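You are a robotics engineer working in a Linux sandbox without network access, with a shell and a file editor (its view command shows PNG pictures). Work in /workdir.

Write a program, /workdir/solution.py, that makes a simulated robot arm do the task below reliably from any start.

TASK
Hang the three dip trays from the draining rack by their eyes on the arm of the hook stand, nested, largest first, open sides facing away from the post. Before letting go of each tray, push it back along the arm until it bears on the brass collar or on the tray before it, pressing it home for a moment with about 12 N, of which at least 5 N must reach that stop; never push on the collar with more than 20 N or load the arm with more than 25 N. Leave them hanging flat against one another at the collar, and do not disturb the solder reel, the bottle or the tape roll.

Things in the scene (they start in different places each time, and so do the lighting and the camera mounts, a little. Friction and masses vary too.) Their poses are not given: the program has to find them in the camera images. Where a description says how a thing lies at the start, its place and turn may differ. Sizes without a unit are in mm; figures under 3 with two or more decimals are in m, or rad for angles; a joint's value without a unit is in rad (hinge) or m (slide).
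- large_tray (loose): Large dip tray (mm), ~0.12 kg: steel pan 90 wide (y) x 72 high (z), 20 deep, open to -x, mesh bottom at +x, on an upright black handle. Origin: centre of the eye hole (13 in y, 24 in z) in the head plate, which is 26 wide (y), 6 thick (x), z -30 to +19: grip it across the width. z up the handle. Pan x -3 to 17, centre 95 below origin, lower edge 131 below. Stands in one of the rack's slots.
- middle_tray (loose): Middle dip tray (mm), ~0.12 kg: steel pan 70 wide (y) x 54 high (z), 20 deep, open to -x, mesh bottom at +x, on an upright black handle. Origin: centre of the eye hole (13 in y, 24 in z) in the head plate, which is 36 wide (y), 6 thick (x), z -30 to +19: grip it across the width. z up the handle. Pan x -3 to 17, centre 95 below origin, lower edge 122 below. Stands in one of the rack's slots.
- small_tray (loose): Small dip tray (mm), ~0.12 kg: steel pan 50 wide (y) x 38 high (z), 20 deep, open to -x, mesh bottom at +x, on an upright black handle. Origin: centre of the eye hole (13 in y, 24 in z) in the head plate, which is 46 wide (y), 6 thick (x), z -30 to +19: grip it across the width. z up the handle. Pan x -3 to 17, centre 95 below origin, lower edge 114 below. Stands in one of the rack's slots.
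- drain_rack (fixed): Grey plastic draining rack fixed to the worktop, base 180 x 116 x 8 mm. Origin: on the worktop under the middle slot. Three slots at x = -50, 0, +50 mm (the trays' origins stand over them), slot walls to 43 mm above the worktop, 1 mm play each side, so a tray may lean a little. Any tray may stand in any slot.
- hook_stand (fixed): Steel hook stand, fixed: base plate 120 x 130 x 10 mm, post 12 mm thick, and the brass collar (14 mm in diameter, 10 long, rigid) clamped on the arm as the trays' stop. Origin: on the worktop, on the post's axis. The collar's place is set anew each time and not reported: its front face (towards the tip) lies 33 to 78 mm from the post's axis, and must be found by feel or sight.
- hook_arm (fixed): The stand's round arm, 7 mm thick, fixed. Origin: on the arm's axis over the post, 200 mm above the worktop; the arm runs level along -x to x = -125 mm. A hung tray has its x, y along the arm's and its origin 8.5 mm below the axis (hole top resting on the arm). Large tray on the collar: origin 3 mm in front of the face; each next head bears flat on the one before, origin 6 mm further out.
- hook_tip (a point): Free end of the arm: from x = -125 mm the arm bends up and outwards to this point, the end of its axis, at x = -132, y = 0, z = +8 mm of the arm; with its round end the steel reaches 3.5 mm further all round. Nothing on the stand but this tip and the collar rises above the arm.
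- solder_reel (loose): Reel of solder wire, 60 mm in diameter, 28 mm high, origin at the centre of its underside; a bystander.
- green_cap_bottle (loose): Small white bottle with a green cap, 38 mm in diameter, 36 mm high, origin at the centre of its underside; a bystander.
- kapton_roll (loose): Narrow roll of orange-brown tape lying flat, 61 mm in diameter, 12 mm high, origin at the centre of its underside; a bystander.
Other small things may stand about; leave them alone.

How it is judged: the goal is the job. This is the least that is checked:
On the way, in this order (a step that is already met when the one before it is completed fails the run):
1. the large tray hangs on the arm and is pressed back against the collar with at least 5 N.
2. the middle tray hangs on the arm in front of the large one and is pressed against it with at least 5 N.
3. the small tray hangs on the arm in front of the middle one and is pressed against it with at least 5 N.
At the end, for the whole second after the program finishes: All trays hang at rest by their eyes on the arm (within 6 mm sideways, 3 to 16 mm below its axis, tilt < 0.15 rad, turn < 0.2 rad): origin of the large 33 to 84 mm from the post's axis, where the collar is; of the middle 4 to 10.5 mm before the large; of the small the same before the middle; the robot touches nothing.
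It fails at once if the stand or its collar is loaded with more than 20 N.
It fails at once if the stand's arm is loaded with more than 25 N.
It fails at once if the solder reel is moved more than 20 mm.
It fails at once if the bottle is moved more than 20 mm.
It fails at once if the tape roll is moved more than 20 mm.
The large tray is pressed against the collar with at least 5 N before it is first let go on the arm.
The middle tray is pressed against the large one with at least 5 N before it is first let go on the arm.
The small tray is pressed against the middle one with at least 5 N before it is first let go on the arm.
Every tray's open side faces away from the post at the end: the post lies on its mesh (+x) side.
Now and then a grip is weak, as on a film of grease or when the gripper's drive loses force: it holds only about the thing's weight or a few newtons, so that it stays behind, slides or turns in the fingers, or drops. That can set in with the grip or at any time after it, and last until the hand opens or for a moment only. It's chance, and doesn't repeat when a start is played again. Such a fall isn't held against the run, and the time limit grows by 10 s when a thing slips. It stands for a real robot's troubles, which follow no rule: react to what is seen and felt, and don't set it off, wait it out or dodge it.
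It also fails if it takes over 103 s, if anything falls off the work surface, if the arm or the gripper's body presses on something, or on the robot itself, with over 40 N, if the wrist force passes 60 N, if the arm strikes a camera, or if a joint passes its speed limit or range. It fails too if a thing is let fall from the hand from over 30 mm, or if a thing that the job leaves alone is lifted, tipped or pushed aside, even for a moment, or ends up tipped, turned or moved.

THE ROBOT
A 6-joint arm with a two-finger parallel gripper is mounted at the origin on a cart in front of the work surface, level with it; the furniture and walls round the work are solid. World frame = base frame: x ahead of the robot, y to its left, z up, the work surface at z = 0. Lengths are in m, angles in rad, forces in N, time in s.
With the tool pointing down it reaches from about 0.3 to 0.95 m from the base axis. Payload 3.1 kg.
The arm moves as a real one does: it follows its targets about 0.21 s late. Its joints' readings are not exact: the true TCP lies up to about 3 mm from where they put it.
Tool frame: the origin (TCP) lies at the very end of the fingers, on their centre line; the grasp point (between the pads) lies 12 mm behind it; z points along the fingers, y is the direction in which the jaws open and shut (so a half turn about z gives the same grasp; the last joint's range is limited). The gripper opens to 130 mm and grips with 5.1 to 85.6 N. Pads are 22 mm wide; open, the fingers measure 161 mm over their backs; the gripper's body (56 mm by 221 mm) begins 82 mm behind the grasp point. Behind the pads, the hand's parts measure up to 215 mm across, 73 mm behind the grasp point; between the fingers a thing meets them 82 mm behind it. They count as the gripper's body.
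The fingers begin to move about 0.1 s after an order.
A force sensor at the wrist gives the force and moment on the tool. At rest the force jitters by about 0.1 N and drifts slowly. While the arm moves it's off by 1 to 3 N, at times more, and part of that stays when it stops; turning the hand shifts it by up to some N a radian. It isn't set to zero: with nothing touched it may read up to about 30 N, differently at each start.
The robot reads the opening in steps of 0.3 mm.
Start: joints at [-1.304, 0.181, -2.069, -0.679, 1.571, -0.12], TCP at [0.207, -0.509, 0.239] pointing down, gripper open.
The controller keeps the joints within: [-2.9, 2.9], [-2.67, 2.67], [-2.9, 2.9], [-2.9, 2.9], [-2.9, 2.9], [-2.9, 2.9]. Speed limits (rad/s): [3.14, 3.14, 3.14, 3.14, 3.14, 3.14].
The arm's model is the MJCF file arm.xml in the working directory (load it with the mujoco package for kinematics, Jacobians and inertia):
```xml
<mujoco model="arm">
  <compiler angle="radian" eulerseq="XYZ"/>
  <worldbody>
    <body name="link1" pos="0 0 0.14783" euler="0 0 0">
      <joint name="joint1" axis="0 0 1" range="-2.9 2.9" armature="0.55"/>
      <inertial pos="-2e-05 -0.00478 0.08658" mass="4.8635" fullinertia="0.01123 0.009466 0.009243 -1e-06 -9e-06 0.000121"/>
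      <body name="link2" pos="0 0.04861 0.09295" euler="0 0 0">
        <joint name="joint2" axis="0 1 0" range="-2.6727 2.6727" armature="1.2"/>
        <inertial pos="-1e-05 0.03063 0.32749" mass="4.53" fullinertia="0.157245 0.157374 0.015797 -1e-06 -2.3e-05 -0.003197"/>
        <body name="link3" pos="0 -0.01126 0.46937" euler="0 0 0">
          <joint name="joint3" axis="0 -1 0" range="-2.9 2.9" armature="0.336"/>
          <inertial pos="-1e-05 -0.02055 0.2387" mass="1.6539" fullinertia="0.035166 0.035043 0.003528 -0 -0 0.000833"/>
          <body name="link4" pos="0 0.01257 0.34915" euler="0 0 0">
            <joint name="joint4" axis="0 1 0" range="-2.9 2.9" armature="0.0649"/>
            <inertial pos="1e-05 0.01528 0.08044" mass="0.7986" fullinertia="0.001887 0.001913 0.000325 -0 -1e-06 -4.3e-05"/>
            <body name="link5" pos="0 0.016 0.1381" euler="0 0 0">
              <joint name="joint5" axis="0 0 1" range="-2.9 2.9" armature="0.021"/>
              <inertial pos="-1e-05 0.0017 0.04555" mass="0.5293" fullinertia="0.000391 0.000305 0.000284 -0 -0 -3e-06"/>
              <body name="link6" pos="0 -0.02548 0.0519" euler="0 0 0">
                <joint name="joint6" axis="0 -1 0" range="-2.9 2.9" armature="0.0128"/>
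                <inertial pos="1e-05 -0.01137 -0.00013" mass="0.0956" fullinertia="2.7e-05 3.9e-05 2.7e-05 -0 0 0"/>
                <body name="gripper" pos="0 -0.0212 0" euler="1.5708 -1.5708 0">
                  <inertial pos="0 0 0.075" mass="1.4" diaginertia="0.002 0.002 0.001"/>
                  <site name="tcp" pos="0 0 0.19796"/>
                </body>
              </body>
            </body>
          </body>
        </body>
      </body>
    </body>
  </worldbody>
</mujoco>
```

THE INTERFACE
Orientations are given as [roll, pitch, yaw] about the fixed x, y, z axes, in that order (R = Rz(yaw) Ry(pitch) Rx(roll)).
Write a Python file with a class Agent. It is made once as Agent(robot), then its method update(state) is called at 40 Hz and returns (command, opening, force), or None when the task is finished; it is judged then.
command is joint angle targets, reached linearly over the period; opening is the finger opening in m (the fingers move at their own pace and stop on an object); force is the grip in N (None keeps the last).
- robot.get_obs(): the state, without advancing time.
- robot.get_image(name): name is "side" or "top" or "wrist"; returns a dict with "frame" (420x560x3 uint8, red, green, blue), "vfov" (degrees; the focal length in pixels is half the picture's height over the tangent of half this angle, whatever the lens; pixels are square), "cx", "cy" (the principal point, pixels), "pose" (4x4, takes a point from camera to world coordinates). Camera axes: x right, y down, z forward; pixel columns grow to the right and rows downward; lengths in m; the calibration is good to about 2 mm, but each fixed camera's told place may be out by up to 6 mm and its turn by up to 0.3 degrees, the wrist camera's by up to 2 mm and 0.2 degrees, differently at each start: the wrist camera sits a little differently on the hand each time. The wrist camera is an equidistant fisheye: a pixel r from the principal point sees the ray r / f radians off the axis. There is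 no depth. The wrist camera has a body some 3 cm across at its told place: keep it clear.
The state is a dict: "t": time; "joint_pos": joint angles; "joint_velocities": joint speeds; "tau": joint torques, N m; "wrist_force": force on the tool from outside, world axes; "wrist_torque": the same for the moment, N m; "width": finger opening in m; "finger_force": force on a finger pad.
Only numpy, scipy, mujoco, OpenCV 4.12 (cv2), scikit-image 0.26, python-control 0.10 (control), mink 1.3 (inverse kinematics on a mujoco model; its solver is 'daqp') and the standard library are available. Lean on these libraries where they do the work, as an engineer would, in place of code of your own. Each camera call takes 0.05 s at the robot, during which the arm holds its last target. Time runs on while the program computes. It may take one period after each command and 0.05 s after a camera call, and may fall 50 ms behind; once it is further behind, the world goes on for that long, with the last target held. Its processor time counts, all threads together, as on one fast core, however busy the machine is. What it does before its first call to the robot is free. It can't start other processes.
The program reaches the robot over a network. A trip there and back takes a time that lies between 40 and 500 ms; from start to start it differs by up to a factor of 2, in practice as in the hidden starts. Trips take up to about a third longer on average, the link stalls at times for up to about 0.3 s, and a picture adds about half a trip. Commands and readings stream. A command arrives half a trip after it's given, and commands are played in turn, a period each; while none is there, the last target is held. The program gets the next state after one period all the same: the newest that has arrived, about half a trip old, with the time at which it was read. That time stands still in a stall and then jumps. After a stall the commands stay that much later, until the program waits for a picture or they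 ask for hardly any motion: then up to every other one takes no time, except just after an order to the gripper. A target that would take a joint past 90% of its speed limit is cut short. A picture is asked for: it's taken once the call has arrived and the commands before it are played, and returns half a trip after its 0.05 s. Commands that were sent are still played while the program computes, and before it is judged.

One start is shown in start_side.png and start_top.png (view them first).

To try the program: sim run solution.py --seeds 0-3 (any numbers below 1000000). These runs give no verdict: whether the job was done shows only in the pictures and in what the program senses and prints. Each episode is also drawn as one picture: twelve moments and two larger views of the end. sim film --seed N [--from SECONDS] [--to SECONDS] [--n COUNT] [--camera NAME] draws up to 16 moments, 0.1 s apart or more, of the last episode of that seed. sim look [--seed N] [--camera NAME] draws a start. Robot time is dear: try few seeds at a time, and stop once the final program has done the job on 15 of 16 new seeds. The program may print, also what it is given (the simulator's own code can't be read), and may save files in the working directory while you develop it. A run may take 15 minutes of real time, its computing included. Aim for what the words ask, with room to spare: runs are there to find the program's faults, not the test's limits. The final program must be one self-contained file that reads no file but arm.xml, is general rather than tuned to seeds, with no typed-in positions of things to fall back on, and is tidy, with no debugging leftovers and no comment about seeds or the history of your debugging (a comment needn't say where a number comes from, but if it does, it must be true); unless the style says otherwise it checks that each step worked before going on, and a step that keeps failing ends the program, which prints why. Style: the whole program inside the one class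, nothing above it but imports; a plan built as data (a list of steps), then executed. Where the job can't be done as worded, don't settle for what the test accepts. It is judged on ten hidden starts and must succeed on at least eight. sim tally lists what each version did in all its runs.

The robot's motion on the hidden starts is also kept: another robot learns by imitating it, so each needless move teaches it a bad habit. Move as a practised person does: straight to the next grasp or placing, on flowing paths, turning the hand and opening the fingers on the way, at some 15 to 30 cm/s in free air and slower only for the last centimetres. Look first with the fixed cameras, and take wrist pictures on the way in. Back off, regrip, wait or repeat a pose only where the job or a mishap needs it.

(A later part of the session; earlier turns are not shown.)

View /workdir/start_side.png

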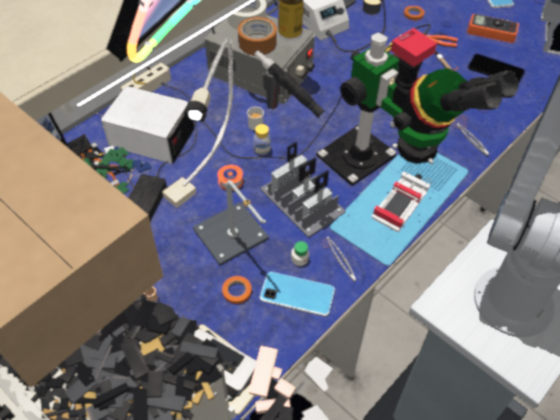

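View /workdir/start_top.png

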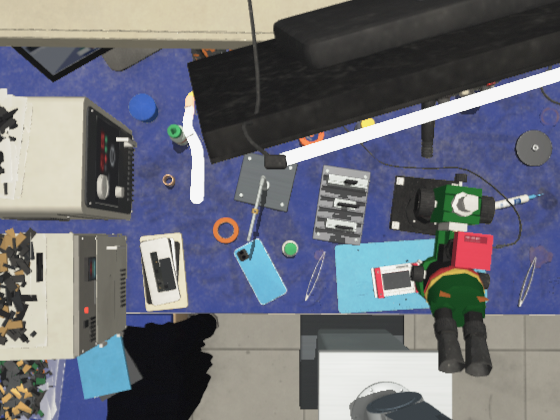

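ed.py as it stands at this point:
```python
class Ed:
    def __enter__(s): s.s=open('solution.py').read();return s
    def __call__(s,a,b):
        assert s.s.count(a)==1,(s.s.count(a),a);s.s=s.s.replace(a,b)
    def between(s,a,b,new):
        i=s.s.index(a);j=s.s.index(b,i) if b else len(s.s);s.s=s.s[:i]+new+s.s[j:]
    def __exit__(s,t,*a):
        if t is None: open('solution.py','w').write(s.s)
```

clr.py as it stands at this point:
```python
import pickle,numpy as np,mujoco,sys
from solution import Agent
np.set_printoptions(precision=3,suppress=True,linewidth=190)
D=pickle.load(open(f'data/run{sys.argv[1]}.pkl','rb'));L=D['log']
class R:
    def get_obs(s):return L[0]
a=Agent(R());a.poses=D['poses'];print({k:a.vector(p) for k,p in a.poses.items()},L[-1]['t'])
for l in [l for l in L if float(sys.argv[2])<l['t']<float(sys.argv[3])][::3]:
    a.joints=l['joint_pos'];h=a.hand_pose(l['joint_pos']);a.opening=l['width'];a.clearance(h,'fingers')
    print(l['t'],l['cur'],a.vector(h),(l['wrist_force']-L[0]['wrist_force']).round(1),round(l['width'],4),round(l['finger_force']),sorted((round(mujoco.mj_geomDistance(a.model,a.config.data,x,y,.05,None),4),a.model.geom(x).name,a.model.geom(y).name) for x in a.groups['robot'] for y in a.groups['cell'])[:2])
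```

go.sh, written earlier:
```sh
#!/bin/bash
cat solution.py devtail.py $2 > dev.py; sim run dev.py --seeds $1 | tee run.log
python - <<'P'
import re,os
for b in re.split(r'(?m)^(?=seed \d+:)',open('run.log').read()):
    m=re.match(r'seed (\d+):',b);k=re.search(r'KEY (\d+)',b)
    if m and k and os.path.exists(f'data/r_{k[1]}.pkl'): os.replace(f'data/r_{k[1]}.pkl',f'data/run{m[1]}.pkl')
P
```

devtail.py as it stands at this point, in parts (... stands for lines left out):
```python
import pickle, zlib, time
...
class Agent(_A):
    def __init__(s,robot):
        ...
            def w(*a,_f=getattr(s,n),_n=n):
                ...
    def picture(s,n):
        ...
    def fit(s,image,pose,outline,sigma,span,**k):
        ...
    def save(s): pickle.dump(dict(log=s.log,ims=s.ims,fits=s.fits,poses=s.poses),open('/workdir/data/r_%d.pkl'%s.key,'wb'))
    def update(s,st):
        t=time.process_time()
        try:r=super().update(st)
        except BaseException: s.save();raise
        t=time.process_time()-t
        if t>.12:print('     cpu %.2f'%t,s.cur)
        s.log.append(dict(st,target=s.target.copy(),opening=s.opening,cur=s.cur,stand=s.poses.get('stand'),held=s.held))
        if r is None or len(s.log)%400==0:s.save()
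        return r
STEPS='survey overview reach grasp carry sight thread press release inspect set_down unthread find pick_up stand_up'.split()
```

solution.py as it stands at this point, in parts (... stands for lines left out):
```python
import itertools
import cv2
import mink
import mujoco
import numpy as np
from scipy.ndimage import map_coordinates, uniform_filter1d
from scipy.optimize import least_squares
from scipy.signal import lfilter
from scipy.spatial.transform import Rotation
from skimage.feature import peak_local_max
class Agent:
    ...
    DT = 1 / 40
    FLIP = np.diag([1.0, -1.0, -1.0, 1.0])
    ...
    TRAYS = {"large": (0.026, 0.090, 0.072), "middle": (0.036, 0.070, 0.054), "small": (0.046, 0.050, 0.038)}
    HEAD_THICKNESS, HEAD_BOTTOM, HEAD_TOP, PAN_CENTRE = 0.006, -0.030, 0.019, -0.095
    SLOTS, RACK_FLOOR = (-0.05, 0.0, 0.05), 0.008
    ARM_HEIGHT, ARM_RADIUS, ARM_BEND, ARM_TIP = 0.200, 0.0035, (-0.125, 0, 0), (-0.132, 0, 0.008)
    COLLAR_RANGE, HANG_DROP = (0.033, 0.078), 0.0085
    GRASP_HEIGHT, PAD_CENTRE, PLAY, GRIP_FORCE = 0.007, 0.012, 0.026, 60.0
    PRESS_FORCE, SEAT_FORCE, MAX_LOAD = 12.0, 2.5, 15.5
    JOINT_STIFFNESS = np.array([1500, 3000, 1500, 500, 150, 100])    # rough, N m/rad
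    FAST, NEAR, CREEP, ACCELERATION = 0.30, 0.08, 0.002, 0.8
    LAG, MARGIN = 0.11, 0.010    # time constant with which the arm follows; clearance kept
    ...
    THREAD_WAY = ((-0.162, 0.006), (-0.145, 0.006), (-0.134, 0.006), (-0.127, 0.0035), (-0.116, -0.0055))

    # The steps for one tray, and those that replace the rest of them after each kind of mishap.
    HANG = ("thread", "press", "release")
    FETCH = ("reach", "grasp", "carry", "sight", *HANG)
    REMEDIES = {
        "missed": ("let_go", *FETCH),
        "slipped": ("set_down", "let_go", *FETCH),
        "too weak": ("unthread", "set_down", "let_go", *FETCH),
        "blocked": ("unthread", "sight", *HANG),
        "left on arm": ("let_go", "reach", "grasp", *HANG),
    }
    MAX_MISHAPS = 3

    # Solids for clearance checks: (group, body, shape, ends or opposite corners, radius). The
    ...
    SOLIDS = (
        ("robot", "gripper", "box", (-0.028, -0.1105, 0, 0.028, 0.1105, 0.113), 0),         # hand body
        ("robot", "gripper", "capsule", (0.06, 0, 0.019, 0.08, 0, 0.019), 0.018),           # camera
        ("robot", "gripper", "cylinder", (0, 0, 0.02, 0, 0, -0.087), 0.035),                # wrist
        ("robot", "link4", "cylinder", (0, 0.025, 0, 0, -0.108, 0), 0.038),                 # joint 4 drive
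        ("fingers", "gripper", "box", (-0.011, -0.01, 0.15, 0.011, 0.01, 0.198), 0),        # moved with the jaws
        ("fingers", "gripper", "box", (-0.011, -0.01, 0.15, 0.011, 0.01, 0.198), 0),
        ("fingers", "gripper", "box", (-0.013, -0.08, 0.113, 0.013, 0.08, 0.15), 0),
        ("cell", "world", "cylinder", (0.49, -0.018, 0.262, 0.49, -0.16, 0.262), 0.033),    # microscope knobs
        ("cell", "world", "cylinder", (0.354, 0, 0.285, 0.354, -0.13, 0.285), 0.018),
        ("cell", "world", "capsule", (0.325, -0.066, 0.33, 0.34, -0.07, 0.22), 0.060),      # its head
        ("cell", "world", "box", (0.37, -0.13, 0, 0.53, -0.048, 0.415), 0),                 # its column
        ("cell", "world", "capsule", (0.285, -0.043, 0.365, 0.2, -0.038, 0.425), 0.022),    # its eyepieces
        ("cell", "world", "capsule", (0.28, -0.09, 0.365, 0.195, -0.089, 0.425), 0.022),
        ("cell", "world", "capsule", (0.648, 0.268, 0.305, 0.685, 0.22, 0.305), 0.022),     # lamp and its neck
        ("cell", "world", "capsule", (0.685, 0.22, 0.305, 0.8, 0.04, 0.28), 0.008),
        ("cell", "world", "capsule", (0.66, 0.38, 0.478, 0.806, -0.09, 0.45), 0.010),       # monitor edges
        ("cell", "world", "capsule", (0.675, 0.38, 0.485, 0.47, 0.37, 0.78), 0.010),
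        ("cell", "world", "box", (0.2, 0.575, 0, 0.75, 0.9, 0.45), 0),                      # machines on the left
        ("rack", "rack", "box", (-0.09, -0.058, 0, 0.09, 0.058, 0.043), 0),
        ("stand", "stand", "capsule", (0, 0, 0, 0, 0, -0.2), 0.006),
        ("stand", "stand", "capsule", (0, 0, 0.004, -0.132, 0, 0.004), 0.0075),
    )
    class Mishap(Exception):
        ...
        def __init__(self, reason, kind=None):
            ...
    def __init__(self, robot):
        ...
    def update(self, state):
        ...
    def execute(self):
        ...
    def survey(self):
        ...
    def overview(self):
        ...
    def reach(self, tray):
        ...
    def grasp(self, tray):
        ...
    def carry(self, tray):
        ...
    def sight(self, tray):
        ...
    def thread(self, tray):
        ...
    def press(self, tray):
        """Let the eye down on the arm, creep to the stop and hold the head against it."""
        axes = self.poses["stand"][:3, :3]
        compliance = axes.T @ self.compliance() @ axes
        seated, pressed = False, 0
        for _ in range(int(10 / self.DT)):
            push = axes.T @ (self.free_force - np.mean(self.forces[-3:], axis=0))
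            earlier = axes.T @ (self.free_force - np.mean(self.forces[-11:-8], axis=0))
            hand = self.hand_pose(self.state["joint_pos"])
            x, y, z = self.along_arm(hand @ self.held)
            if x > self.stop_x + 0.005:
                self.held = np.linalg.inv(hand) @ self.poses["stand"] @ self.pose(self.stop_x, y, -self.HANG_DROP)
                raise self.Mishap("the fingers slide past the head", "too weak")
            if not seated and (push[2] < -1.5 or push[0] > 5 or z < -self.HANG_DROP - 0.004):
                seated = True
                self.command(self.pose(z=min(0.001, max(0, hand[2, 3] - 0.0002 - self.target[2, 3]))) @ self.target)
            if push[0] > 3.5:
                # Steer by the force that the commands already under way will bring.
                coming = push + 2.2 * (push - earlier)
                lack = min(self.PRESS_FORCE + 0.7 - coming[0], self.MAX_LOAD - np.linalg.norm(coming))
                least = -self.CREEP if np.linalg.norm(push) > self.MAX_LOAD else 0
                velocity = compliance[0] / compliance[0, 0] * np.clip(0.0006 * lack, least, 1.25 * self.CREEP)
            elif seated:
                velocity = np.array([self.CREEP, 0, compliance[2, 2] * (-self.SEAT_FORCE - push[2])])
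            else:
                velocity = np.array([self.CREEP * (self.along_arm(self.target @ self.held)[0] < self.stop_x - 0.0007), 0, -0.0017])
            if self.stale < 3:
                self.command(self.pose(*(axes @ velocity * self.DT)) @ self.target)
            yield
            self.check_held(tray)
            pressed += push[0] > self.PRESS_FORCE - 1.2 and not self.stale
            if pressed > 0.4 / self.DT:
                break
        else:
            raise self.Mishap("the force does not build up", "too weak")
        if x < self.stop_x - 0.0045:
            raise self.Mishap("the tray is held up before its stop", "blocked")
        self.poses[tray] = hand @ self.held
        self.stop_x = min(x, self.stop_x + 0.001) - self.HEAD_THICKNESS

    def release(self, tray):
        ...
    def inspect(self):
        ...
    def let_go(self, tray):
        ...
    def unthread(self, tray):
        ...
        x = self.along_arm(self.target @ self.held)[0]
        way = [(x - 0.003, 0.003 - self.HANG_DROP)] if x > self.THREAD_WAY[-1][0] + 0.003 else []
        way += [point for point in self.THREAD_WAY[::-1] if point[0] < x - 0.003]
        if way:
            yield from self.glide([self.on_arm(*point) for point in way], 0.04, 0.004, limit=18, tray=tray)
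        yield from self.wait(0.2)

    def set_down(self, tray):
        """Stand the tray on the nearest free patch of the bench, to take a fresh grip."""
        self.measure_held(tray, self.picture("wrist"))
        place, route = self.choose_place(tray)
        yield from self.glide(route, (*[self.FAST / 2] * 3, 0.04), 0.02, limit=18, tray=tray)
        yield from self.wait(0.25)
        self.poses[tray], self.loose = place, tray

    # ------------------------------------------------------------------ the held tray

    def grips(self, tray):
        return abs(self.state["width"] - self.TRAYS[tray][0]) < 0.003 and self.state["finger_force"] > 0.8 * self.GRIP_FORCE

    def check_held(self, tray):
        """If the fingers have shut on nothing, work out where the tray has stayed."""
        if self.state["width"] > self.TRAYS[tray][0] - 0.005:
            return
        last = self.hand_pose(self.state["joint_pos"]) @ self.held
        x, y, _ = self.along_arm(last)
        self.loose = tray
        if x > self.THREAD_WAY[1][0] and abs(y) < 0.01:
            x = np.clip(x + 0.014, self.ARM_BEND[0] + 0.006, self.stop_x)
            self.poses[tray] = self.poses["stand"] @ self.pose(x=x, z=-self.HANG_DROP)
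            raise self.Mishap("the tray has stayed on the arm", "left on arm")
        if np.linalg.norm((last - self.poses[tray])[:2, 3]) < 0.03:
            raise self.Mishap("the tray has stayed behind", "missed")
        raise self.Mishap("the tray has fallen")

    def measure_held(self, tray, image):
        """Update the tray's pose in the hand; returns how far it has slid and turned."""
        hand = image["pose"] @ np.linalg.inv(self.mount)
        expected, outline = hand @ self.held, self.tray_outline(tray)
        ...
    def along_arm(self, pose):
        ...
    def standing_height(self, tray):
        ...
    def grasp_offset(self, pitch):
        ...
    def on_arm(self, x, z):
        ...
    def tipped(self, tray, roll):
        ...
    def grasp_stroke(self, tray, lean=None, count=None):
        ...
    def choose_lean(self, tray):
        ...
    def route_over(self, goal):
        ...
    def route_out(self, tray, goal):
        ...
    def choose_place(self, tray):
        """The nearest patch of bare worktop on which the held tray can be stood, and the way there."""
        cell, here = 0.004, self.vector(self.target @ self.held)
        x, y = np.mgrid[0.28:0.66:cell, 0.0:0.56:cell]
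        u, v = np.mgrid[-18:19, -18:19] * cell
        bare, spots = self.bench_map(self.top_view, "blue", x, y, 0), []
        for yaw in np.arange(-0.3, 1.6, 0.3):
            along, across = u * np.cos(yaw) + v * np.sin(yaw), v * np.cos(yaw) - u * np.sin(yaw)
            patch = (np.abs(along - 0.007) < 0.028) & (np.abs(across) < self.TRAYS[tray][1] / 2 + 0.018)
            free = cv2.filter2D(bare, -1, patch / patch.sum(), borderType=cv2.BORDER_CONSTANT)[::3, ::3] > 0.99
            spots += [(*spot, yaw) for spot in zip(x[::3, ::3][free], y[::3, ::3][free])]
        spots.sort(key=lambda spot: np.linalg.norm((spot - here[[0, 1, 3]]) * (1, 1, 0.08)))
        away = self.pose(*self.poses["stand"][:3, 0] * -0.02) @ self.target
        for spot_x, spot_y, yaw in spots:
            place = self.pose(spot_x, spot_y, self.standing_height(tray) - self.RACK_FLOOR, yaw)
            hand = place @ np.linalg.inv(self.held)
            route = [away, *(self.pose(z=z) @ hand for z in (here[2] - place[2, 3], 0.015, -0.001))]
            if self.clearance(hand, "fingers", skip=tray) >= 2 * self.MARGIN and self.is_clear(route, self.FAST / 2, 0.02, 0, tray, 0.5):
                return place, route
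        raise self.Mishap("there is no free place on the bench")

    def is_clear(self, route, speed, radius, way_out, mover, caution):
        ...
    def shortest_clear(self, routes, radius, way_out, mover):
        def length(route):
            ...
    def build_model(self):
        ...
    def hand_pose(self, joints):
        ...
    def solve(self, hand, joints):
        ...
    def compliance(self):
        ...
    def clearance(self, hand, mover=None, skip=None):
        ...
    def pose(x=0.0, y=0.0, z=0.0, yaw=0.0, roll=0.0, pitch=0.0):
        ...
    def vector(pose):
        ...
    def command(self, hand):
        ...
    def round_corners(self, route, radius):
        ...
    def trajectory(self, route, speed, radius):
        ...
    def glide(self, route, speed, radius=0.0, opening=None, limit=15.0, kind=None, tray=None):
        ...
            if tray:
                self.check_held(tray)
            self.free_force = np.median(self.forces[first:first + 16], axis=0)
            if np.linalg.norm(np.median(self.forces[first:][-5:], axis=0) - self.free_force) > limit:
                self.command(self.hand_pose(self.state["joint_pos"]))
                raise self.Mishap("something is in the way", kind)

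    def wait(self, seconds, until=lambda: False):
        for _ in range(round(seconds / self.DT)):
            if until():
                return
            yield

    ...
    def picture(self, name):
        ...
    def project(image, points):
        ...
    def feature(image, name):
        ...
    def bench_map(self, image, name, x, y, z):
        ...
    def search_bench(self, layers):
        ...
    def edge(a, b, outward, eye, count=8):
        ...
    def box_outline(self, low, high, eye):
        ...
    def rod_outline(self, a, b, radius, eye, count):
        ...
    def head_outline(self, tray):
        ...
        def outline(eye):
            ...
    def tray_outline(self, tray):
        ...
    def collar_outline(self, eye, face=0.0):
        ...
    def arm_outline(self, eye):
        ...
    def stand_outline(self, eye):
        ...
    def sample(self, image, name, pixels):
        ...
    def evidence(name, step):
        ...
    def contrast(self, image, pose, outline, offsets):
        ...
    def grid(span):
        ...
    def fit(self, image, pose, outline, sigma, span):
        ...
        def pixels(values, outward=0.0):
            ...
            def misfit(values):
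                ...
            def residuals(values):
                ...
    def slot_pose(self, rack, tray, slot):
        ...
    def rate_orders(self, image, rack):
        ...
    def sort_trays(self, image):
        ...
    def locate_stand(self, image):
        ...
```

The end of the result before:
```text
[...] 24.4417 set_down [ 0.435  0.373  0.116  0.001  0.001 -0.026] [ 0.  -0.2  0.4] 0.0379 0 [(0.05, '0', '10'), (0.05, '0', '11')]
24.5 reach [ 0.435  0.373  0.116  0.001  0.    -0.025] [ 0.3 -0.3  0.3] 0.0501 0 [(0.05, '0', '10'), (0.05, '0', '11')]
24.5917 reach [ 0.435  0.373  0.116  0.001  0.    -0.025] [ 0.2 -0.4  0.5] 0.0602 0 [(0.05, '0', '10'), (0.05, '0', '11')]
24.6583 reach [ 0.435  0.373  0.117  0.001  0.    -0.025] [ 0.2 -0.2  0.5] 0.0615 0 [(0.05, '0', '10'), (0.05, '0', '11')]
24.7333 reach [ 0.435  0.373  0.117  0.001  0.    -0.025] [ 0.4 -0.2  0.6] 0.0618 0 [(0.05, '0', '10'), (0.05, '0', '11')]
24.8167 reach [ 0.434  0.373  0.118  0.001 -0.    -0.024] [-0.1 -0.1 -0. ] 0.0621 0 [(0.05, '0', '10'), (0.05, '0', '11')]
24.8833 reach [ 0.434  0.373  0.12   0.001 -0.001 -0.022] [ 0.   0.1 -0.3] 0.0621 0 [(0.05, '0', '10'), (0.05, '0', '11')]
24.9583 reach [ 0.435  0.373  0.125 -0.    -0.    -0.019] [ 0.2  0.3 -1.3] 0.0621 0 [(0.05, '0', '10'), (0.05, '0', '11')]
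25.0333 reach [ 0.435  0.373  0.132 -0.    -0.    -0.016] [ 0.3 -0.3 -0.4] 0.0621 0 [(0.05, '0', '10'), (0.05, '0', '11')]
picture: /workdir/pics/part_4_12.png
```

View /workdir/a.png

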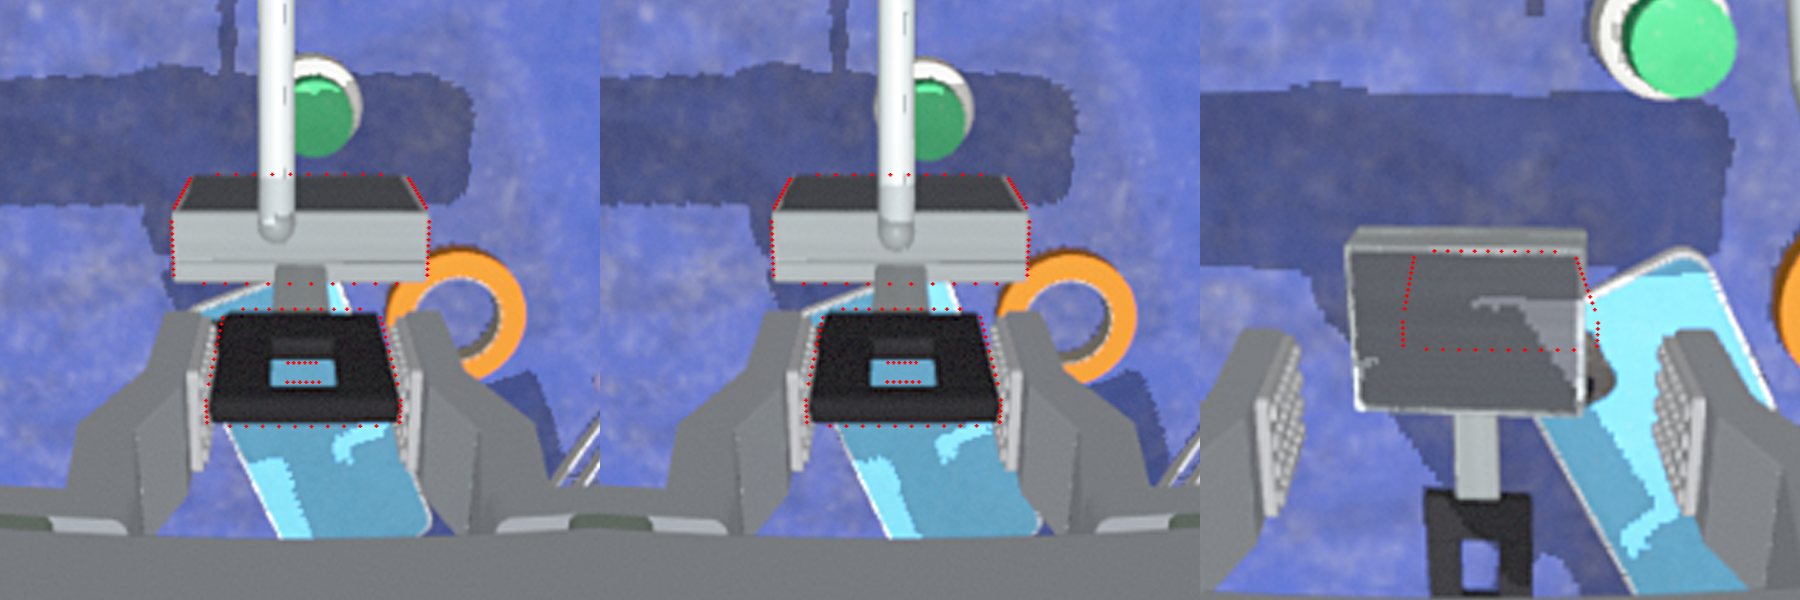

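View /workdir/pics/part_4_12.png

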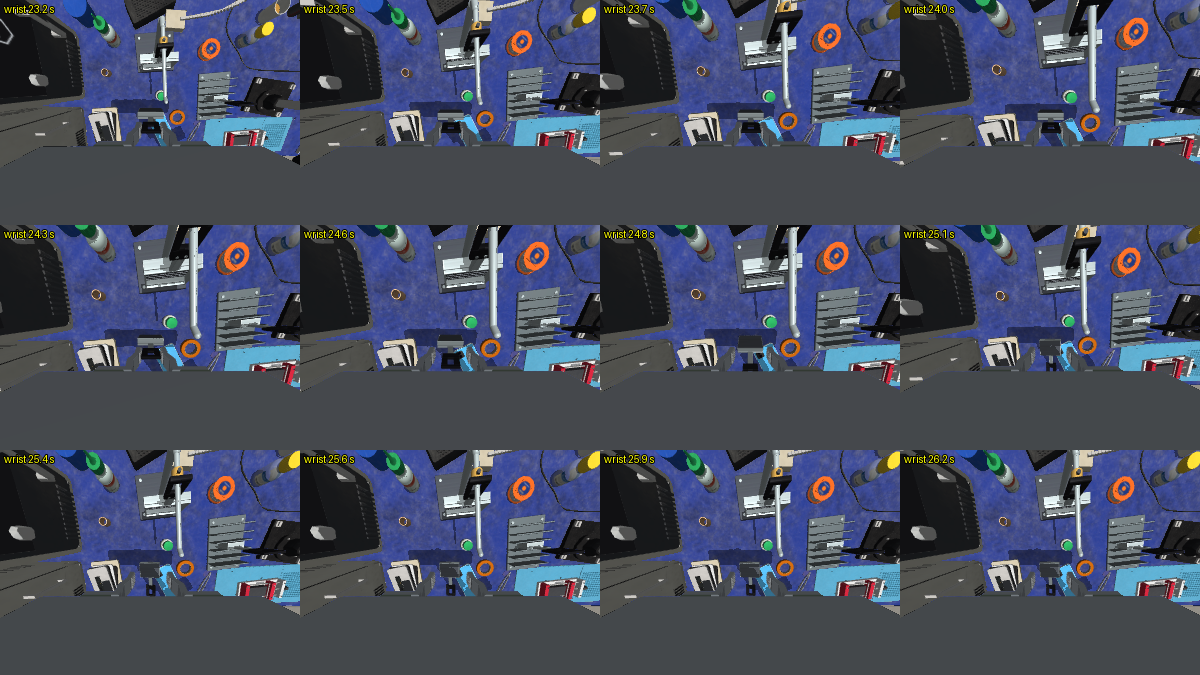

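```bash
cd /workdir; python - <<'E'
from ed import Ed
with Ed() as rep:
    rep.between('    def set_down(','    # ------------------------------------------------------------------ the held','''    def set_down(self, tray):
        """Stand the tray on the nearest free patch of the bench, to take a fresh grip."""
        place, route = self.choose_place(tray)
        yield from self.glide(route, (*[self.FAST / 2] * 3, 0.04), 0.02, limit=18, tray=tray)
        for _ in range(round(0.007 / (2 * self.CREEP * self.DT))):
            if self.push()[2] < -1.8:
                self.command(self.hand_pose(self.state["joint_pos"]))
                break
            self.command(self.pose(z=-2 * self.CREEP * self.DT) @ self.target)
            yield
        self.poses[tray], self.loose = place, tray

    def straighten(self, tray):
        """A tray let go leaning to its mesh side rocks back and topples: lean it a touch the other way."""
        foot = self.pose(z=self.RACK_FLOOR - self.standing_height(tray))
        for _ in range(3):
            yield from self.wait(0.3)
            self.measure_held(tray, self.picture("wrist"))
            standing = self.target @ self.held
            error = self.vector(standing)[5] + 0.02
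            if abs(error) < 0.02:
                break
            yield from self.glide([standing @ foot @ self.pose(pitch=-error) @ np.linalg.inv(self.held @ foot)], 0.02)
        for self.opening in self.TRAYS[tray][0] + np.linspace(-0.002, 0.003, 12):
            yield

''')
    rep('(here[2] - place[2, 3], 0.015, -0.001)','(here[2] - place[2, 3], 0.015, 0.003)')
    rep('("set_down", "let_go", *FETCH)','("set_down", "straighten", "let_go", *FETCH)')
    rep('("unthread", "set_down", "let_go"','("unthread", "set_down", "straighten", "let_go"')
    rep('''            push = axes.T @ (self.free_force - np.mean(self.forces[-3:], axis=0))
            earlier = axes.T @ (self.free_force - np.mean(self.forces[-11:-8], axis=0))
''','''            push, earlier = axes.T @ self.push(), axes.T @ self.push(age=8)
''')
    rep('''    def wait(self''','''    def push(self, age=0):
        """The force that the hand exerts, `age` periods ago."""
        return self.free_force - np.mean(self.forces[-3 - age:][:3], axis=0)

    def wait(self''')
E
sed -i "s/set_down unthread/set_down straighten unthread/" devtail.py
cat > inj.py <<'E'

_B=Agent
class Agent(_B):
    """Fault injection: low grip for large until it opens; middle left behind once; small slips off on the arm."""
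    done=set();mode=None;n=0
    def update(s,st):
        st=dict(st)
        if s.mode=='fake' and st['finger_force']>5: st['finger_force']=20
        r=super().update(st)
        if r is None:return r
        q,w,f=r;k=len(s.hung)
        if k==0 and s.cur=='carry' and 'a' not in s.done:s.done.add('a');s.mode='fake'
        if s.mode=='fake':
            f=5.1
            if w>.03:s.mode=None
        if k==1 and s.cur=='carry' and 'b' not in s.done:s.done.add('b');s.mode='slide';s.n=0
        if k==2 and s.cur=='press' and 'c' not in s.done:s.done.add('c');s.mode='off';s.n=0
        if s.mode=='slide':
            s.n+=1;w=.040 if s.n<32 else 0
            if s.n>=32:s.mode=None
        if s.mode=='off':
            s.n+=1;w=.05
            if s.n==25:s.mode=None;s.fakew=True
        if getattr(s,'fakew',0) and s.cur=='press':
            s.fakew=False;s.TRAYS=dict(s.TRAYS);g=s.check_held
            def once(t):
                s.check_held=g;s.state=dict(s.state,width=0.);g(t)
            s.check_held=once
        if k==2 and 'c' in s.done and s.cur=='press' and 'd' not in s.done: w=.05
        if k==2 and 'c' in s.done and s.cur=='reach':s.done.add('d')
        return q,w,f
E
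./go.sh 12 inj.py | grep -v cpu
```

```text
seed 12: ran (31.5 s, 0.64 s of it while the program computed)
  peaks (forces smoothed over 0.04 s; joint_speed as a share of its limit): {'wrist_N': 13.16, 'joint_speed': 0.31}
  printed:
    0.0 survey 
    KEY 17192362
    1.0 overview 
         fit q=0.94 d(mm) [ 3.1 -0.4  0. ] [-0.  0.  0.] 11ms
         fit q=1.00 d(mm) [2.9 4.8 0. ] [-0.  0.  0.] 12ms
         fit q=0.98 d(mm) [ 3.  -1.3  0. ] [-0.  0.  0.] 8ms
         fit q=0.71 d(mm) [ 6.1 -6.9 -4.2] [-0.04  0.    0.  ] 48ms
         fit q=0.88 d(mm) [15.  0.  0.] [-0.  0.  0.] 12ms
    4.6 reach large 
         fit q=0.98 d(mm) [0.8 0.9 0. ] [-0.011  0.    -0.001] 16ms
    6.2 grasp large [-0.1   0.15]
    8.1 carry large 
    9.8 sight large 
         fit q=0.89 d(mm) [0.3 0.  1.2] [0.    0.    0.004] 16ms
    sight large: the grip is weak (slid 1 mm, turned 0.00 rad)
    9.8 set_down large 
    12.4 straighten large 
         fit q=0.95 d(mm) [-0.  -0.3  0.2] [-0.    0.    0.01] 20ms
         fit q=0.94 d(mm) [0. 0. 0.] [ 0.     0.    -0.001] 19ms
    14.6 reach large 
         fit q=1.00 d(mm) [-0.6 -0.5  0. ] [-0.002  0.    -0.001] 15ms
    15.2 grasp large [-0.1  0. ]
    16.8 carry large 
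    17.9 sight large 
         fit q=0.93 d(mm) [-0.6 -0.2  0.6] [-0.     0.    -0.009] 20ms
         fit q=0.89 d(mm) [-2.9 -2.2  0. ] [0.002 0.    0.   ] 20ms
    17.9 thread large 
    20.4 press large -0.0435
    24.5 release large 
    25.0 reach middle 
         fit q=1.00 d(mm) [ 1. -0.  0.] [-0.016  0.    -0.006] 12ms
    26.6 grasp middle [0.   0.18]
    28.6 carry middle 
    carry middle: the tray has fallen
    Stopping: this cannot be put right.
seed 12 drawn, picture: /workdir/pics/film_46_12.png
1 run
```

View /workdir/pics/film_46_12.png

```bash
cd /workdir; python clr.py 12 28.5 31 | cut -c1-110; cat solution.py | sed -n 1,330p
```

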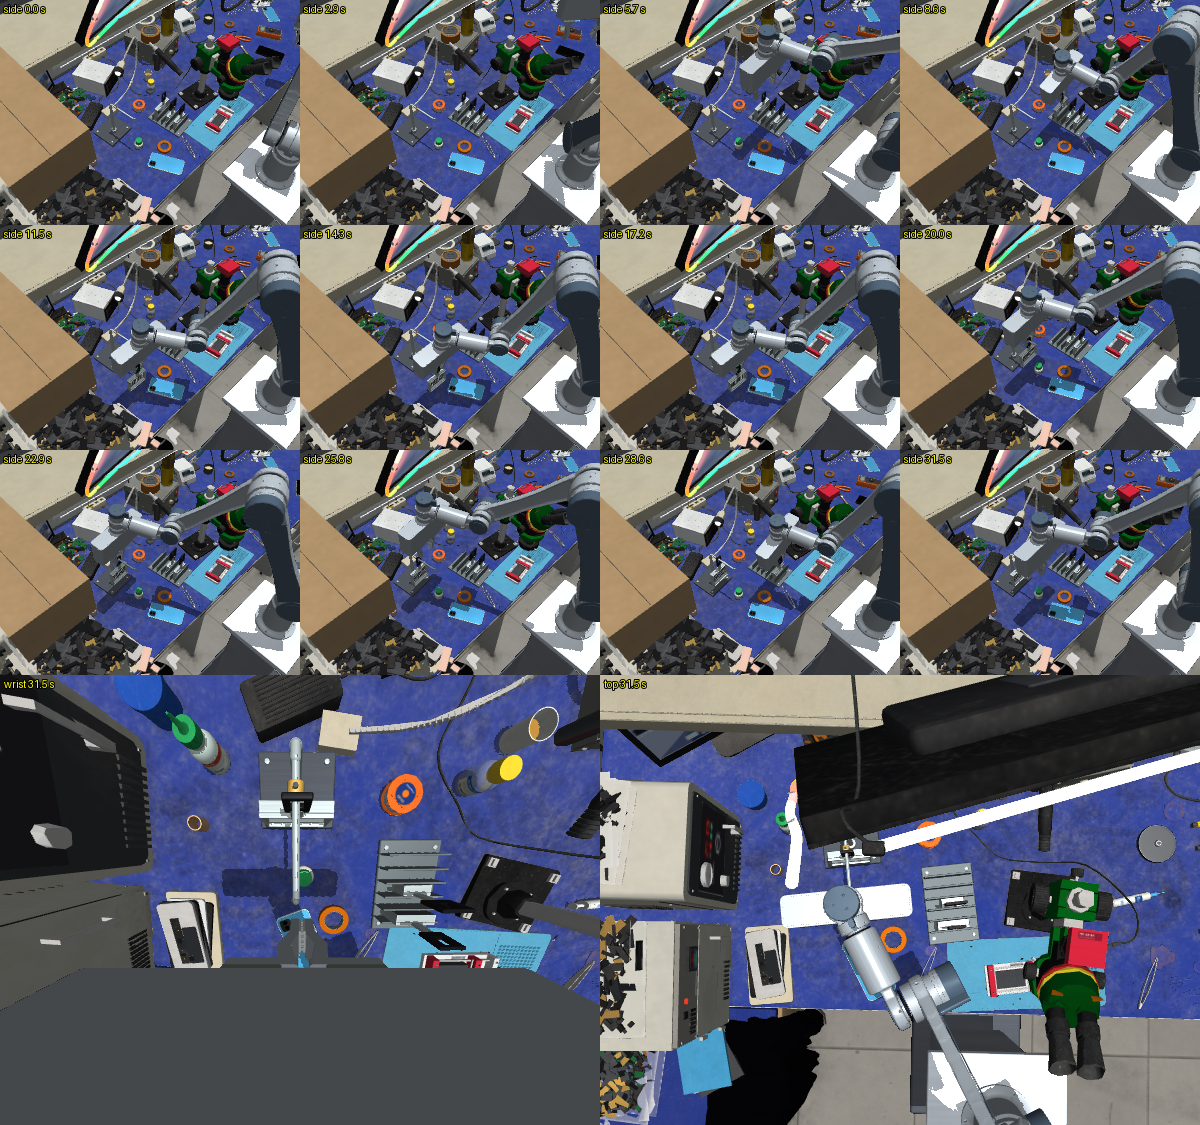

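```text
{'rack': array([0.481, 0.113, 0.   , 0.15 , 0.   , 0.   ]), 'stand': array([0.622, 0.346, 0.2  , 0.113, 0.   ,
28.5167 grasp [ 0.432  0.131  0.128  0.132 -0.18  -0.006] [-0.  -0.5  0.5] 0.0377 0 [(0.0189, '3', '11'), (0.0
28.5917 carry [ 0.431  0.132  0.128  0.132 -0.18  -0.006] [ 0.6 -0.6 -0.3] 0.0352 60 [(0.019, '3', '11'), (0.0
28.6667 carry [ 0.431  0.132  0.129  0.133 -0.181 -0.005] [ 0.2 -0.4 -0.6] 0.0352 60 [(0.0191, '3', '11'), (0.
28.725 carry [ 0.431  0.132  0.129  0.133 -0.18  -0.005] [ 0.5 -0.5 -0.7] 0.0352 60 [(0.0191, '3', '11'), (0.0
28.8 carry [ 0.431  0.132  0.129  0.133 -0.18  -0.005] [ 0.4 -0.4 -0.5] 0.0352 60 [(0.0192, '3', '11'), (0.027
28.8833 carry [ 0.432  0.132  0.13   0.133 -0.18  -0.006] [ 0.3 -0.1  0.3] 0.0382 0 [(0.0191, '3', '11'), (0.0
28.9667 carry [ 0.431  0.132  0.131  0.133 -0.18  -0.005] [ 0.5 -0.5 -0.2] 0.0396 0 [(0.0189, '3', '11'), (0.0
29.0417 carry [ 0.431  0.132  0.135  0.133 -0.18  -0.005] [ 0.1 -0.6 -0.1] 0.0398 0 [(0.0185, '3', '11'), (0.0
29.0833 carry [ 0.431  0.132  0.138  0.133 -0.18  -0.004] [ 0.2 -0.3 -0.6] 0.0401 0 [(0.0182, '3', '11'), (0.0
29.0833 carry [ 0.431  0.132  0.138  0.133 -0.18  -0.004] [ 0.2 -0.3 -0.6] 0.0401 0 [(0.0182, '3', '11'), (0.0
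29.0833 carry [ 0.431  0.132  0.138  0.133 -0.18  -0.004] [ 0.2 -0.3 -0.6] 0.0401 0 [(0.0182, '3', '11'), (0.0
29.0833 carry [ 0.431  0.132  0.138  0.133 -0.18  -0.004] [ 0.2 -0.3 -0.6] 0.0401 0 [(0.0182, '3', '11'), (0.0
29.3833 carry [ 0.433  0.138  0.18   0.134 -0.176 -0.009] [ 0.2 -0.4  1.7] 0.0401 0 [(0.0218, '3', '11'), (0.0
29.475 carry [ 0.433  0.139  0.186  0.134 -0.174 -0.007] [-0.5 -0.5  0.2] 0.0401 0 [(0.0237, '3', '11'), (0.05
29.5583 carry [ 0.433  0.142  0.191  0.13  -0.173 -0.006] [ 0.1 -2.1  0.1] 0.0401 0 [(0.0268, '3', '11'), (0.0
29.6333 carry [ 0.435  0.151  0.195  0.129 -0.163 -0.006] [ 0.1 -2.4  0.3] 0.0401 0 [(0.0332, '3', '11'), (0.0
29.7083 carry [ 0.437  0.163  0.2    0.127 -0.15  -0.008] [-1.2 -1.   0.7] 0.0401 0 [(0.0423, '3', '11'), (0.0
29.7917 carry [ 0.44   0.182  0.202  0.125 -0.133 -0.009] [ 0.4 -1.1  0.7] 0.0401 0 [(0.05, '0', '10'), (0.05,
29.8667 carry [ 0.443  0.201  0.203  0.123 -0.115 -0.009] [-0.1 -0.7  0.8] 0.0298 0 [(0.05, '0', '10'), (0.05,
import itertools

import cv2
import mink
import mujoco
import numpy as np
from scipy.ndimage import map_coordinates, uniform_filter1d
from scipy.optimize import least_squares
from scipy.signal import lfilter
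from scipy.spatial.transform import Rotation
from skimage.feature import peak_local_max


class Agent:
    """Hangs three dip trays, nested, on the arm of a hook stand.

    Poses are 4x4 matrices. The hand frame is the tool frame turned over, so that the identity
    points the fingers down with the jaws along y. A pose vector is (x, y, z, yaw, roll, pitch).
    """

    DT = 1 / 40
    FLIP = np.diag([1.0, -1.0, -1.0, 1.0])

    # Tray: width of the head, width and height of the pan.
    TRAYS = {"large": (0.026, 0.090, 0.072), "middle": (0.036, 0.070, 0.054), "small": (0.046, 0.050, 0.038)}
    HEAD_THICKNESS, HEAD_BOTTOM, HEAD_TOP, PAN_CENTRE = 0.006, -0.030, 0.019, -0.095
    SLOTS, RACK_FLOOR = (-0.05, 0.0, 0.05), 0.008
    ARM_HEIGHT, ARM_RADIUS, ARM_BEND, ARM_TIP = 0.200, 0.0035, (-0.125, 0, 0), (-0.132, 0, 0.008)
    COLLAR_RANGE, HANG_DROP = (0.033, 0.078), 0.0085

    GRASP_HEIGHT, PAD_CENTRE, PLAY, GRIP_FORCE = 0.007, 0.012, 0.026, 60.0
    PRESS_FORCE, SEAT_FORCE, MAX_LOAD = 12.0, 2.5, 15.5
    JOINT_STIFFNESS = np.array([1500, 3000, 1500, 500, 150, 100])    # rough, N m/rad
    FAST, NEAR, CREEP, ACCELERATION = 0.30, 0.08, 0.002, 0.8
    LAG, MARGIN = 0.11, 0.010    # time constant with which the arm follows; clearance kept

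    # The eye's way onto the arm, as (x, z) of the arm's frame; the first point is where it is measured.
    THREAD_WAY = ((-0.162, 0.006), (-0.145, 0.006), (-0.134, 0.006), (-0.127, 0.0035), (-0.116, -0.0055))

    # The steps for one tray, and those that replace the rest of them after each kind of mishap.
    HANG = ("thread", "press", "release")
    FETCH = ("reach", "grasp", "carry", "sight", *HANG)
    REMEDIES = {
        "missed": ("let_go", *FETCH),
        "slipped": ("set_down", "straighten", "let_go", *FETCH),
        "too weak": ("unthread", "set_down", "straighten", "let_go", *FETCH),
        "blocked": ("unthread", "sight", *HANG),
        "left on arm": ("let_go", "reach", "grasp", *HANG),
    }
    MAX_MISHAPS = 3

    # Solids for clearance checks: (group, body, shape, ends or opposite corners, radius). The
    # "cell" group is the fixed bench equipment, surveyed with the cameras.
    SOLIDS = (
        ("robot", "gripper", "box", (-0.028, -0.1105, 0, 0.028, 0.1105, 0.113), 0),         # hand body
        ("robot", "gripper", "capsule", (0.06, 0, 0.019, 0.08, 0, 0.019), 0.018),           # camera
        ("robot", "gripper", "cylinder", (0, 0, 0.02, 0, 0, -0.087), 0.035),                # wrist
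        ("robot", "link4", "cylinder", (0, 0.025, 0, 0, -0.108, 0), 0.038),                 # joint 4 drive
        ("fingers", "gripper", "box", (-0.011, -0.01, 0.15, 0.011, 0.01, 0.198), 0),        # moved with the jaws
        ("fingers", "gripper", "box", (-0.011, -0.01, 0.15, 0.011, 0.01, 0.198), 0),
        ("fingers", "gripper", "box", (-0.013, -0.08, 0.113, 0.013, 0.08, 0.15), 0),
        ("cell", "world", "cylinder", (0.49, -0.018, 0.262, 0.49, -0.16, 0.262), 0.033),    # microscope knobs
        ("cell", "world", "cylinder", (0.354, 0, 0.285, 0.354, -0.13, 0.285), 0.018),
        ("cell", "world", "capsule", (0.325, -0.066, 0.33, 0.34, -0.07, 0.22), 0.060),      # its head
        ("cell", "world", "box", (0.37, -0.13, 0, 0.53, -0.048, 0.415), 0),                 # its column
        ("cell", "world", "capsule", (0.285, -0.043, 0.365, 0.2, -0.038, 0.425), 0.022),    # its eyepieces
        ("cell", "world", "capsule", (0.28, -0.09, 0.365, 0.195, -0.089, 0.425), 0.022),
        ("cell", "world", "capsule", (0.648, 0.268, 0.305, 0.685, 0.22, 0.305), 0.022),     # lamp and its neck
        ("cell", "world", "capsule", (0.685, 0.22, 0.305, 0.8, 0.04, 0.28), 0.008),
        ("cell", "world", "capsule", (0.66, 0.38, 0.478, 0.806, -0.09, 0.45), 0.010),       # monitor edges
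        ("cell", "world", "capsule", (0.675, 0.38, 0.485, 0.47, 0.37, 0.78), 0.010),
        ("cell", "world", "box", (0.2, 0.575, 0, 0.75, 0.9, 0.45), 0),                      # machines on the left
        ("rack", "rack", "box", (-0.09, -0.058, 0, 0.09, 0.058, 0.043), 0),
        ("stand", "stand", "capsule", (0, 0, 0, 0, 0, -0.2), 0.006),
        ("stand", "stand", "capsule", (0, 0, 0.004, -0.132, 0, 0.004), 0.0075),
    )

    class Mishap(Exception):
        """A step did not work; `kind` names the remedy, if there is one."""

        def __init__(self, reason, kind=None):
            super().__init__(reason)
            self.kind = kind

    def __init__(self, robot):
        self.robot = robot
        self.build_model()
        self.state = robot.get_obs()
        self.joints = np.array(self.state["joint_pos"])
        self.target = self.hand_pose(self.joints)
        self.opening = self.state["width"]
        self.poses = {}       # believed poses of the rack, the stand (its arm's frame) and the trays
        self.lean = {}        # per tray: pitch and roll of the hand at the grasp
        self.hung = []
        self.loose = None     # a tray whose place is only roughly known after a mishap
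        self.forces = [self.state["wrist_force"]]
        self.free_force = None    # the wrist reading with nothing touched
        self.stale = 0        # periods since a new reading arrived
        self.held = None      # pose of the held tray in the hand
        self.stop_x = None    # where along the arm the next tray's origin will come to bear

        self.plan = [("survey",), ("overview",), *((step, tray) for tray in self.TRAYS for step in self.FETCH), ("inspect",)]
        self.runner = self.execute()

    def update(self, state):
        self.stale = self.stale + 1 if state["t"] == self.state["t"] else 0
        self.state = state
        self.forces.append(state["wrist_force"])
        try:
            next(self.runner)
        except StopIteration:
            return None
        return self.joints.copy(), self.opening, self.GRIP_FORCE

    def execute(self):
        mishaps = dict.fromkeys(self.TRAYS, 0)
        while self.plan:
            name, *args = self.plan.pop(0)
            try:
                yield from getattr(self, name)(*args)
            except self.Mishap as mishap:
                print(f"{' '.join([name, *args])}: {mishap}")
                if not args or mishap.kind is None or mishaps[args[0]] == self.MAX_MISHAPS:
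                    print("Stopping: this cannot be put right.")
                    return
                tray = args[0]
                mishaps[tray] += 1
                remedy = [(step, tray) for step in self.REMEDIES[mishap.kind]]
                self.plan = remedy + [step for step in self.plan if tray not in step]
        print("All three trays hang at the collar.")

    # ------------------------------------------------------------------ steps

    def survey(self):
        """Find the rack and the stand with the fixed cameras."""
        top, side, wrist = (self.picture(name) for name in ("top", "side", "wrist"))
        self.top_view = top
        self.mount = np.linalg.inv(self.hand_pose(self.robot.get_obs()["joint_pos"])) @ wrist["pose"]
        slabs = self.search_bench([(view, "grey", self.RACK_FLOOR, -0.09, 0.09, 0.058) for view in (top, side)])
        rated = [(score, rack, self.rate_orders(side, rack)) for score, rack in slabs]
        rack_score, self.poses["rack"], self.side_rating = max(rated, key=lambda r: r[0] + max(v[0] for v in r[2].values()))
        stand_score, stand = self.search_bench(
            [(side, "grey", 0.010, -0.05, 0.07, 0.065), (side, "ridge", self.ARM_HEIGHT, -0.135, 0.0, self.ARM_RADIUS)])[0]
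        self.poses["stand"] = stand @ self.pose(z=self.ARM_HEIGHT)
        if min(rack_score, stand_score) < 0.3:
            raise self.Mishap("the fixed cameras do not show the rack and the stand")
        yield

    def overview(self):
        """On the way in, tell the trays apart and find the collar."""
        rack, stand = self.vector(self.poses["rack"]), self.vector(self.poses["stand"])
        view = self.pose(rack[0] - 0.045, max(0.19, 0.6 * rack[1] + 0.4 * stand[1]), 0.32, rack[3] / 2)
        yield from self.glide(self.route_over(view), self.FAST, 0.12, opening=0.09)
        image = self.picture("wrist")
        self.sort_trays(image)
        self.locate_stand(image)

    def reach(self, tray):
        """Go to just above the tray and measure its head."""
        self.lean[tray] = self.choose_lean(tray)
        low, opening = self.grasp_stroke(tray)[0]
        yield from self.glide(self.route_over(self.pose(z=0.045) @ low), self.FAST, 0.06, opening=opening)
        span = (0.015, 0.012, 0, 0, 0, 0) if self.loose == tray else (0.006, 0.006, 0, 0, 0, 0)
        found, quality = self.fit(self.picture("wrist"), self.poses[tray], self.head_outline(tray),
                                  sigma=(0.01, 0.01, 0, 0.02, 0, 0.02), span=span)
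        if quality < 0.5:
            raise self.Mishap("the tray is not where it should be")
        self.poses[tray] = found

    def grasp(self, tray):
        """Go down round the head and close on it."""
        stroke = self.grasp_stroke(tray)
        yield from self.glide([stroke[0][0]], self.NEAR, limit=10, kind="missed")
        yield from self.wait(0.1)
        for pose, self.opening in stroke:
            self.command(pose)
            yield
        yield from self.wait(0.1)
        self.opening = 0.0
        yield from self.wait(1.2, lambda: self.grips(tray))
        if not self.grips(tray):
            raise self.Mishap("the fingers have no firm hold", "missed")
        self.held = np.linalg.inv(self.grasp_offset(self.lean[tray][0]))

    def carry(self, tray):
        """Lift the tray out and bring it before the tip."""
        yield from self.glide(self.route_out(tray, self.on_arm(*self.THREAD_WAY[0])), self.FAST, 0.04, tray=tray)
        yield from self.wait(0.15)

    def sight(self, tray):
        """Measure the held tray and, while it is bare, the stand's arm in the same picture."""
        image = self.picture("wrist")
        slide, turn = self.measure_held(tray, image)
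        if slide > 0.008 or turn > 0.06 or not self.grips(tray):
            raise self.Mishap(f"the grip is weak (slid {1000 * slide:.0f} mm, turned {turn:.2f} rad)", "slipped")
        if not self.hung:
            found, quality = self.fit(image, self.poses["stand"], self.arm_outline,
                                      sigma=(0.005, 0.005, 0, 0.03, 0, 0), span=(0.007, 0.007, 0, 0.03, 0, 0))
            if quality < 0.4:
                raise self.Mishap("the stand's arm is not seen")
            self.poses["stand"] = found
        yield from ()

    def thread(self, tray):
        """Pass the eye over the upturned tip and slide it up to just before its stop."""
        way = [*self.THREAD_WAY[1:], (self.stop_x - (0.003 if self.hung else 0.004), 0.0012 - self.HANG_DROP)]
        here = self.along_arm(self.target @ self.held)[0]
        legs = [(self.on_arm(*point), speed) for point, speed in zip(way, (0.06, 0.03, 0.03, 0.04, 0.08)) if point[0] > here]
        if legs:
            route, speeds = zip(*legs)
            yield from self.glide(route, speeds, 0.004, limit=7, kind="blocked", tray=tray)

    def press(self, tray):
        """Let the eye down on the arm, creep to the stop and hold the head against it."""
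        axes = self.poses["stand"][:3, :3]
        compliance = axes.T @ self.compliance() @ axes
        seated, pressed = False, 0
        for _ in range(int(10 / self.DT)):
            push, earlier = axes.T @ self.push(), axes.T @ self.push(age=8)
            hand = self.hand_pose(self.state["joint_pos"])
            x, y, z = self.along_arm(hand @ self.held)
            if x > self.stop_x + 0.005:
                self.held = np.linalg.inv(hand) @ self.poses["stand"] @ self.pose(self.stop_x, y, -self.HANG_DROP)
                raise self.Mishap("the fingers slide past the head", "too weak")
            if not seated and (push[2] < -1.5 or push[0] > 5 or z < -self.HANG_DROP - 0.004):
                seated = True
                self.command(self.pose(z=min(0.001, max(0, hand[2, 3] - 0.0002 - self.target[2, 3]))) @ self.target)
            if push[0] > 3.5:
                # Steer by the force that the commands already under way will bring.
                coming = push + 2.2 * (push - earlier)
                lack = min(self.PRESS_FORCE + 0.7 - coming[0], self.MAX_LOAD - np.linalg.norm(coming))
                least = -self.CREEP if np.linalg.norm(push) > self.MAX_LOAD else 0
                velocity = compliance[0] / compliance[0, 0] * np.clip(0.0006 * lack, least, 1.25 * self.CREEP)
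            elif seated:
                velocity = np.array([self.CREEP, 0, compliance[2, 2] * (-self.SEAT_FORCE - push[2])])
            else:
                velocity = np.array([self.CREEP * (self.along_arm(self.target @ self.held)[0] < self.stop_x - 0.0007), 0, -0.0017])
            if self.stale < 3:
                self.command(self.pose(*(axes @ velocity * self.DT)) @ self.target)
            yield
            self.check_held(tray)
            pressed += push[0] > self.PRESS_FORCE - 1.2 and not self.stale
            if pressed > 0.4 / self.DT:
                break
        else:
            raise self.Mishap("the force does not build up", "too weak")
        if x < self.stop_x - 0.0045:
            raise self.Mishap("the tray is held up before its stop", "blocked")
        self.poses[tray] = hand @ self.held
        self.stop_x = min(x, self.stop_x + 0.001) - self.HEAD_THICKNESS

    def release(self, tray):
        """Ease off and open the fingers."""
        yield from self.let_go(tray)
        self.hung.append(tray)

    def inspect(self):
        """Draw the hand clear and check that the last tray has stayed against the others."""
        yield from self.glide([self.pose(z=0.035) @ self.target, self.pose(x=-0.03, z=0.05) @ self.target], 0.15, 0.02)
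        yield from self.wait(0.2)
        tray = self.hung[-1]
        found, quality = self.fit(self.picture("wrist"), self.poses[tray], self.head_outline(tray),
                                  sigma=(0.01, 0.003, 0, 0.03, 0, 0.02), span=(0.012, 0.003, 0, 0, 0, 0))
        if quality < 0.3 or self.along_arm(found)[0] < self.along_arm(self.poses[tray])[0] - 0.004:
            raise self.Mishap("the last tray is not seen against the others")

    # ------------------------------------------------------------------ steps after a mishap

    def let_go(self, tray):
        self.command(self.hand_pose(self.state["joint_pos"]))
        yield from self.wait(0.15)
        self.opening = max(self.opening, self.TRAYS[tray][0] + self.PLAY)
        yield from self.wait(1.5, lambda: self.state["width"] > self.opening - 0.012)
        if self.state["width"] < self.opening - 0.012:
            raise self.Mishap("the fingers do not open")
        self.held = None

    def unthread(self, tray):
        """Take the tray off the arm again without letting go of it."""
        self.command(self.hand_pose(self.state["joint_pos"]))
        x = self.along_arm(self.target @ self.held)[0]
        way = [(x - 0.003, 0.003 - self.HANG_DROP)] if x > self.THREAD_WAY[-1][0] + 0.003 else []
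        way += [point for point in self.THREAD_WAY[::-1] if point[0] < x - 0.003]
        if way:
            yield from self.glide([self.on_arm(*point) for point in way], 0.04, 0.004, limit=18, tray=tray)
        yield from self.wait(0.2)

    def set_down(self, tray):
        """Stand the tray on the nearest free patch of the bench, to take a fresh grip."""
        place, route = self.choose_place(tray)
        yield from self.glide(route, (*[self.FAST / 2] * 3, 0.04), 0.02, limit=18, tray=tray)
        for _ in range(round(0.007 / (2 * self.CREEP * self.DT))):
            if self.push()[2] < -1.8:
                self.command(self.hand_pose(self.state["joint_pos"]))
                break
            self.command(self.pose(z=-2 * self.CREEP * self.DT) @ self.target)
            yield
        self.poses[tray], self.loose = place, tray

    def straighten(self, tray):
        """A tray let go leaning to its mesh side rocks back and topples: lean it a touch the other way."""
        foot = self.pose(z=self.RACK_FLOOR - self.standing_height(tray))
        for _ in range(3):
            yield from self.wait(0.3)
            self.measure_held(tray, self.picture("wrist"))
            standing = self.target @ self.held
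            error = self.vector(standing)[5] + 0.02
            if abs(error) < 0.02:
                break
            yield from self.glide([standing @ foot @ self.pose(pitch=-error) @ np.linalg.inv(self.held @ foot)], 0.02)
        for self.opening in self.TRAYS[tray][0] + np.linspace(-0.002, 0.003, 12):
            yield

    # ------------------------------------------------------------------ the held tray

    def grips(self, tray):
        return abs(self.state["width"] - self.TRAYS[tray][0]) < 0.003 and self.state["finger_force"] > 0.8 * self.GRIP_FORCE

    def check_held(self, tray):
        """If the fingers have shut on nothing, work out where the tray has stayed."""
        if self.state["width"] > self.TRAYS[tray][0] - 0.005:
            return
        last = self.hand_pose(self.state["joint_pos"]) @ self.held
        x, y, _ = self.along_arm(last)
        self.loose = tray
        if x > self.THREAD_WAY[1][0] and abs(y) < 0.01:
            x = np.clip(x + 0.014, self.ARM_BEND[0] + 0.006, self.stop_x)
            self.poses[tray] = self.poses["stand"] @ self.pose(x=x, z=-self.HANG_DROP)
            raise self.Mishap("the tray has stayed on the arm", "left on arm")
        if np.linalg.norm((last - self.poses[tray])[:2, 3]) < 0.03:
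```

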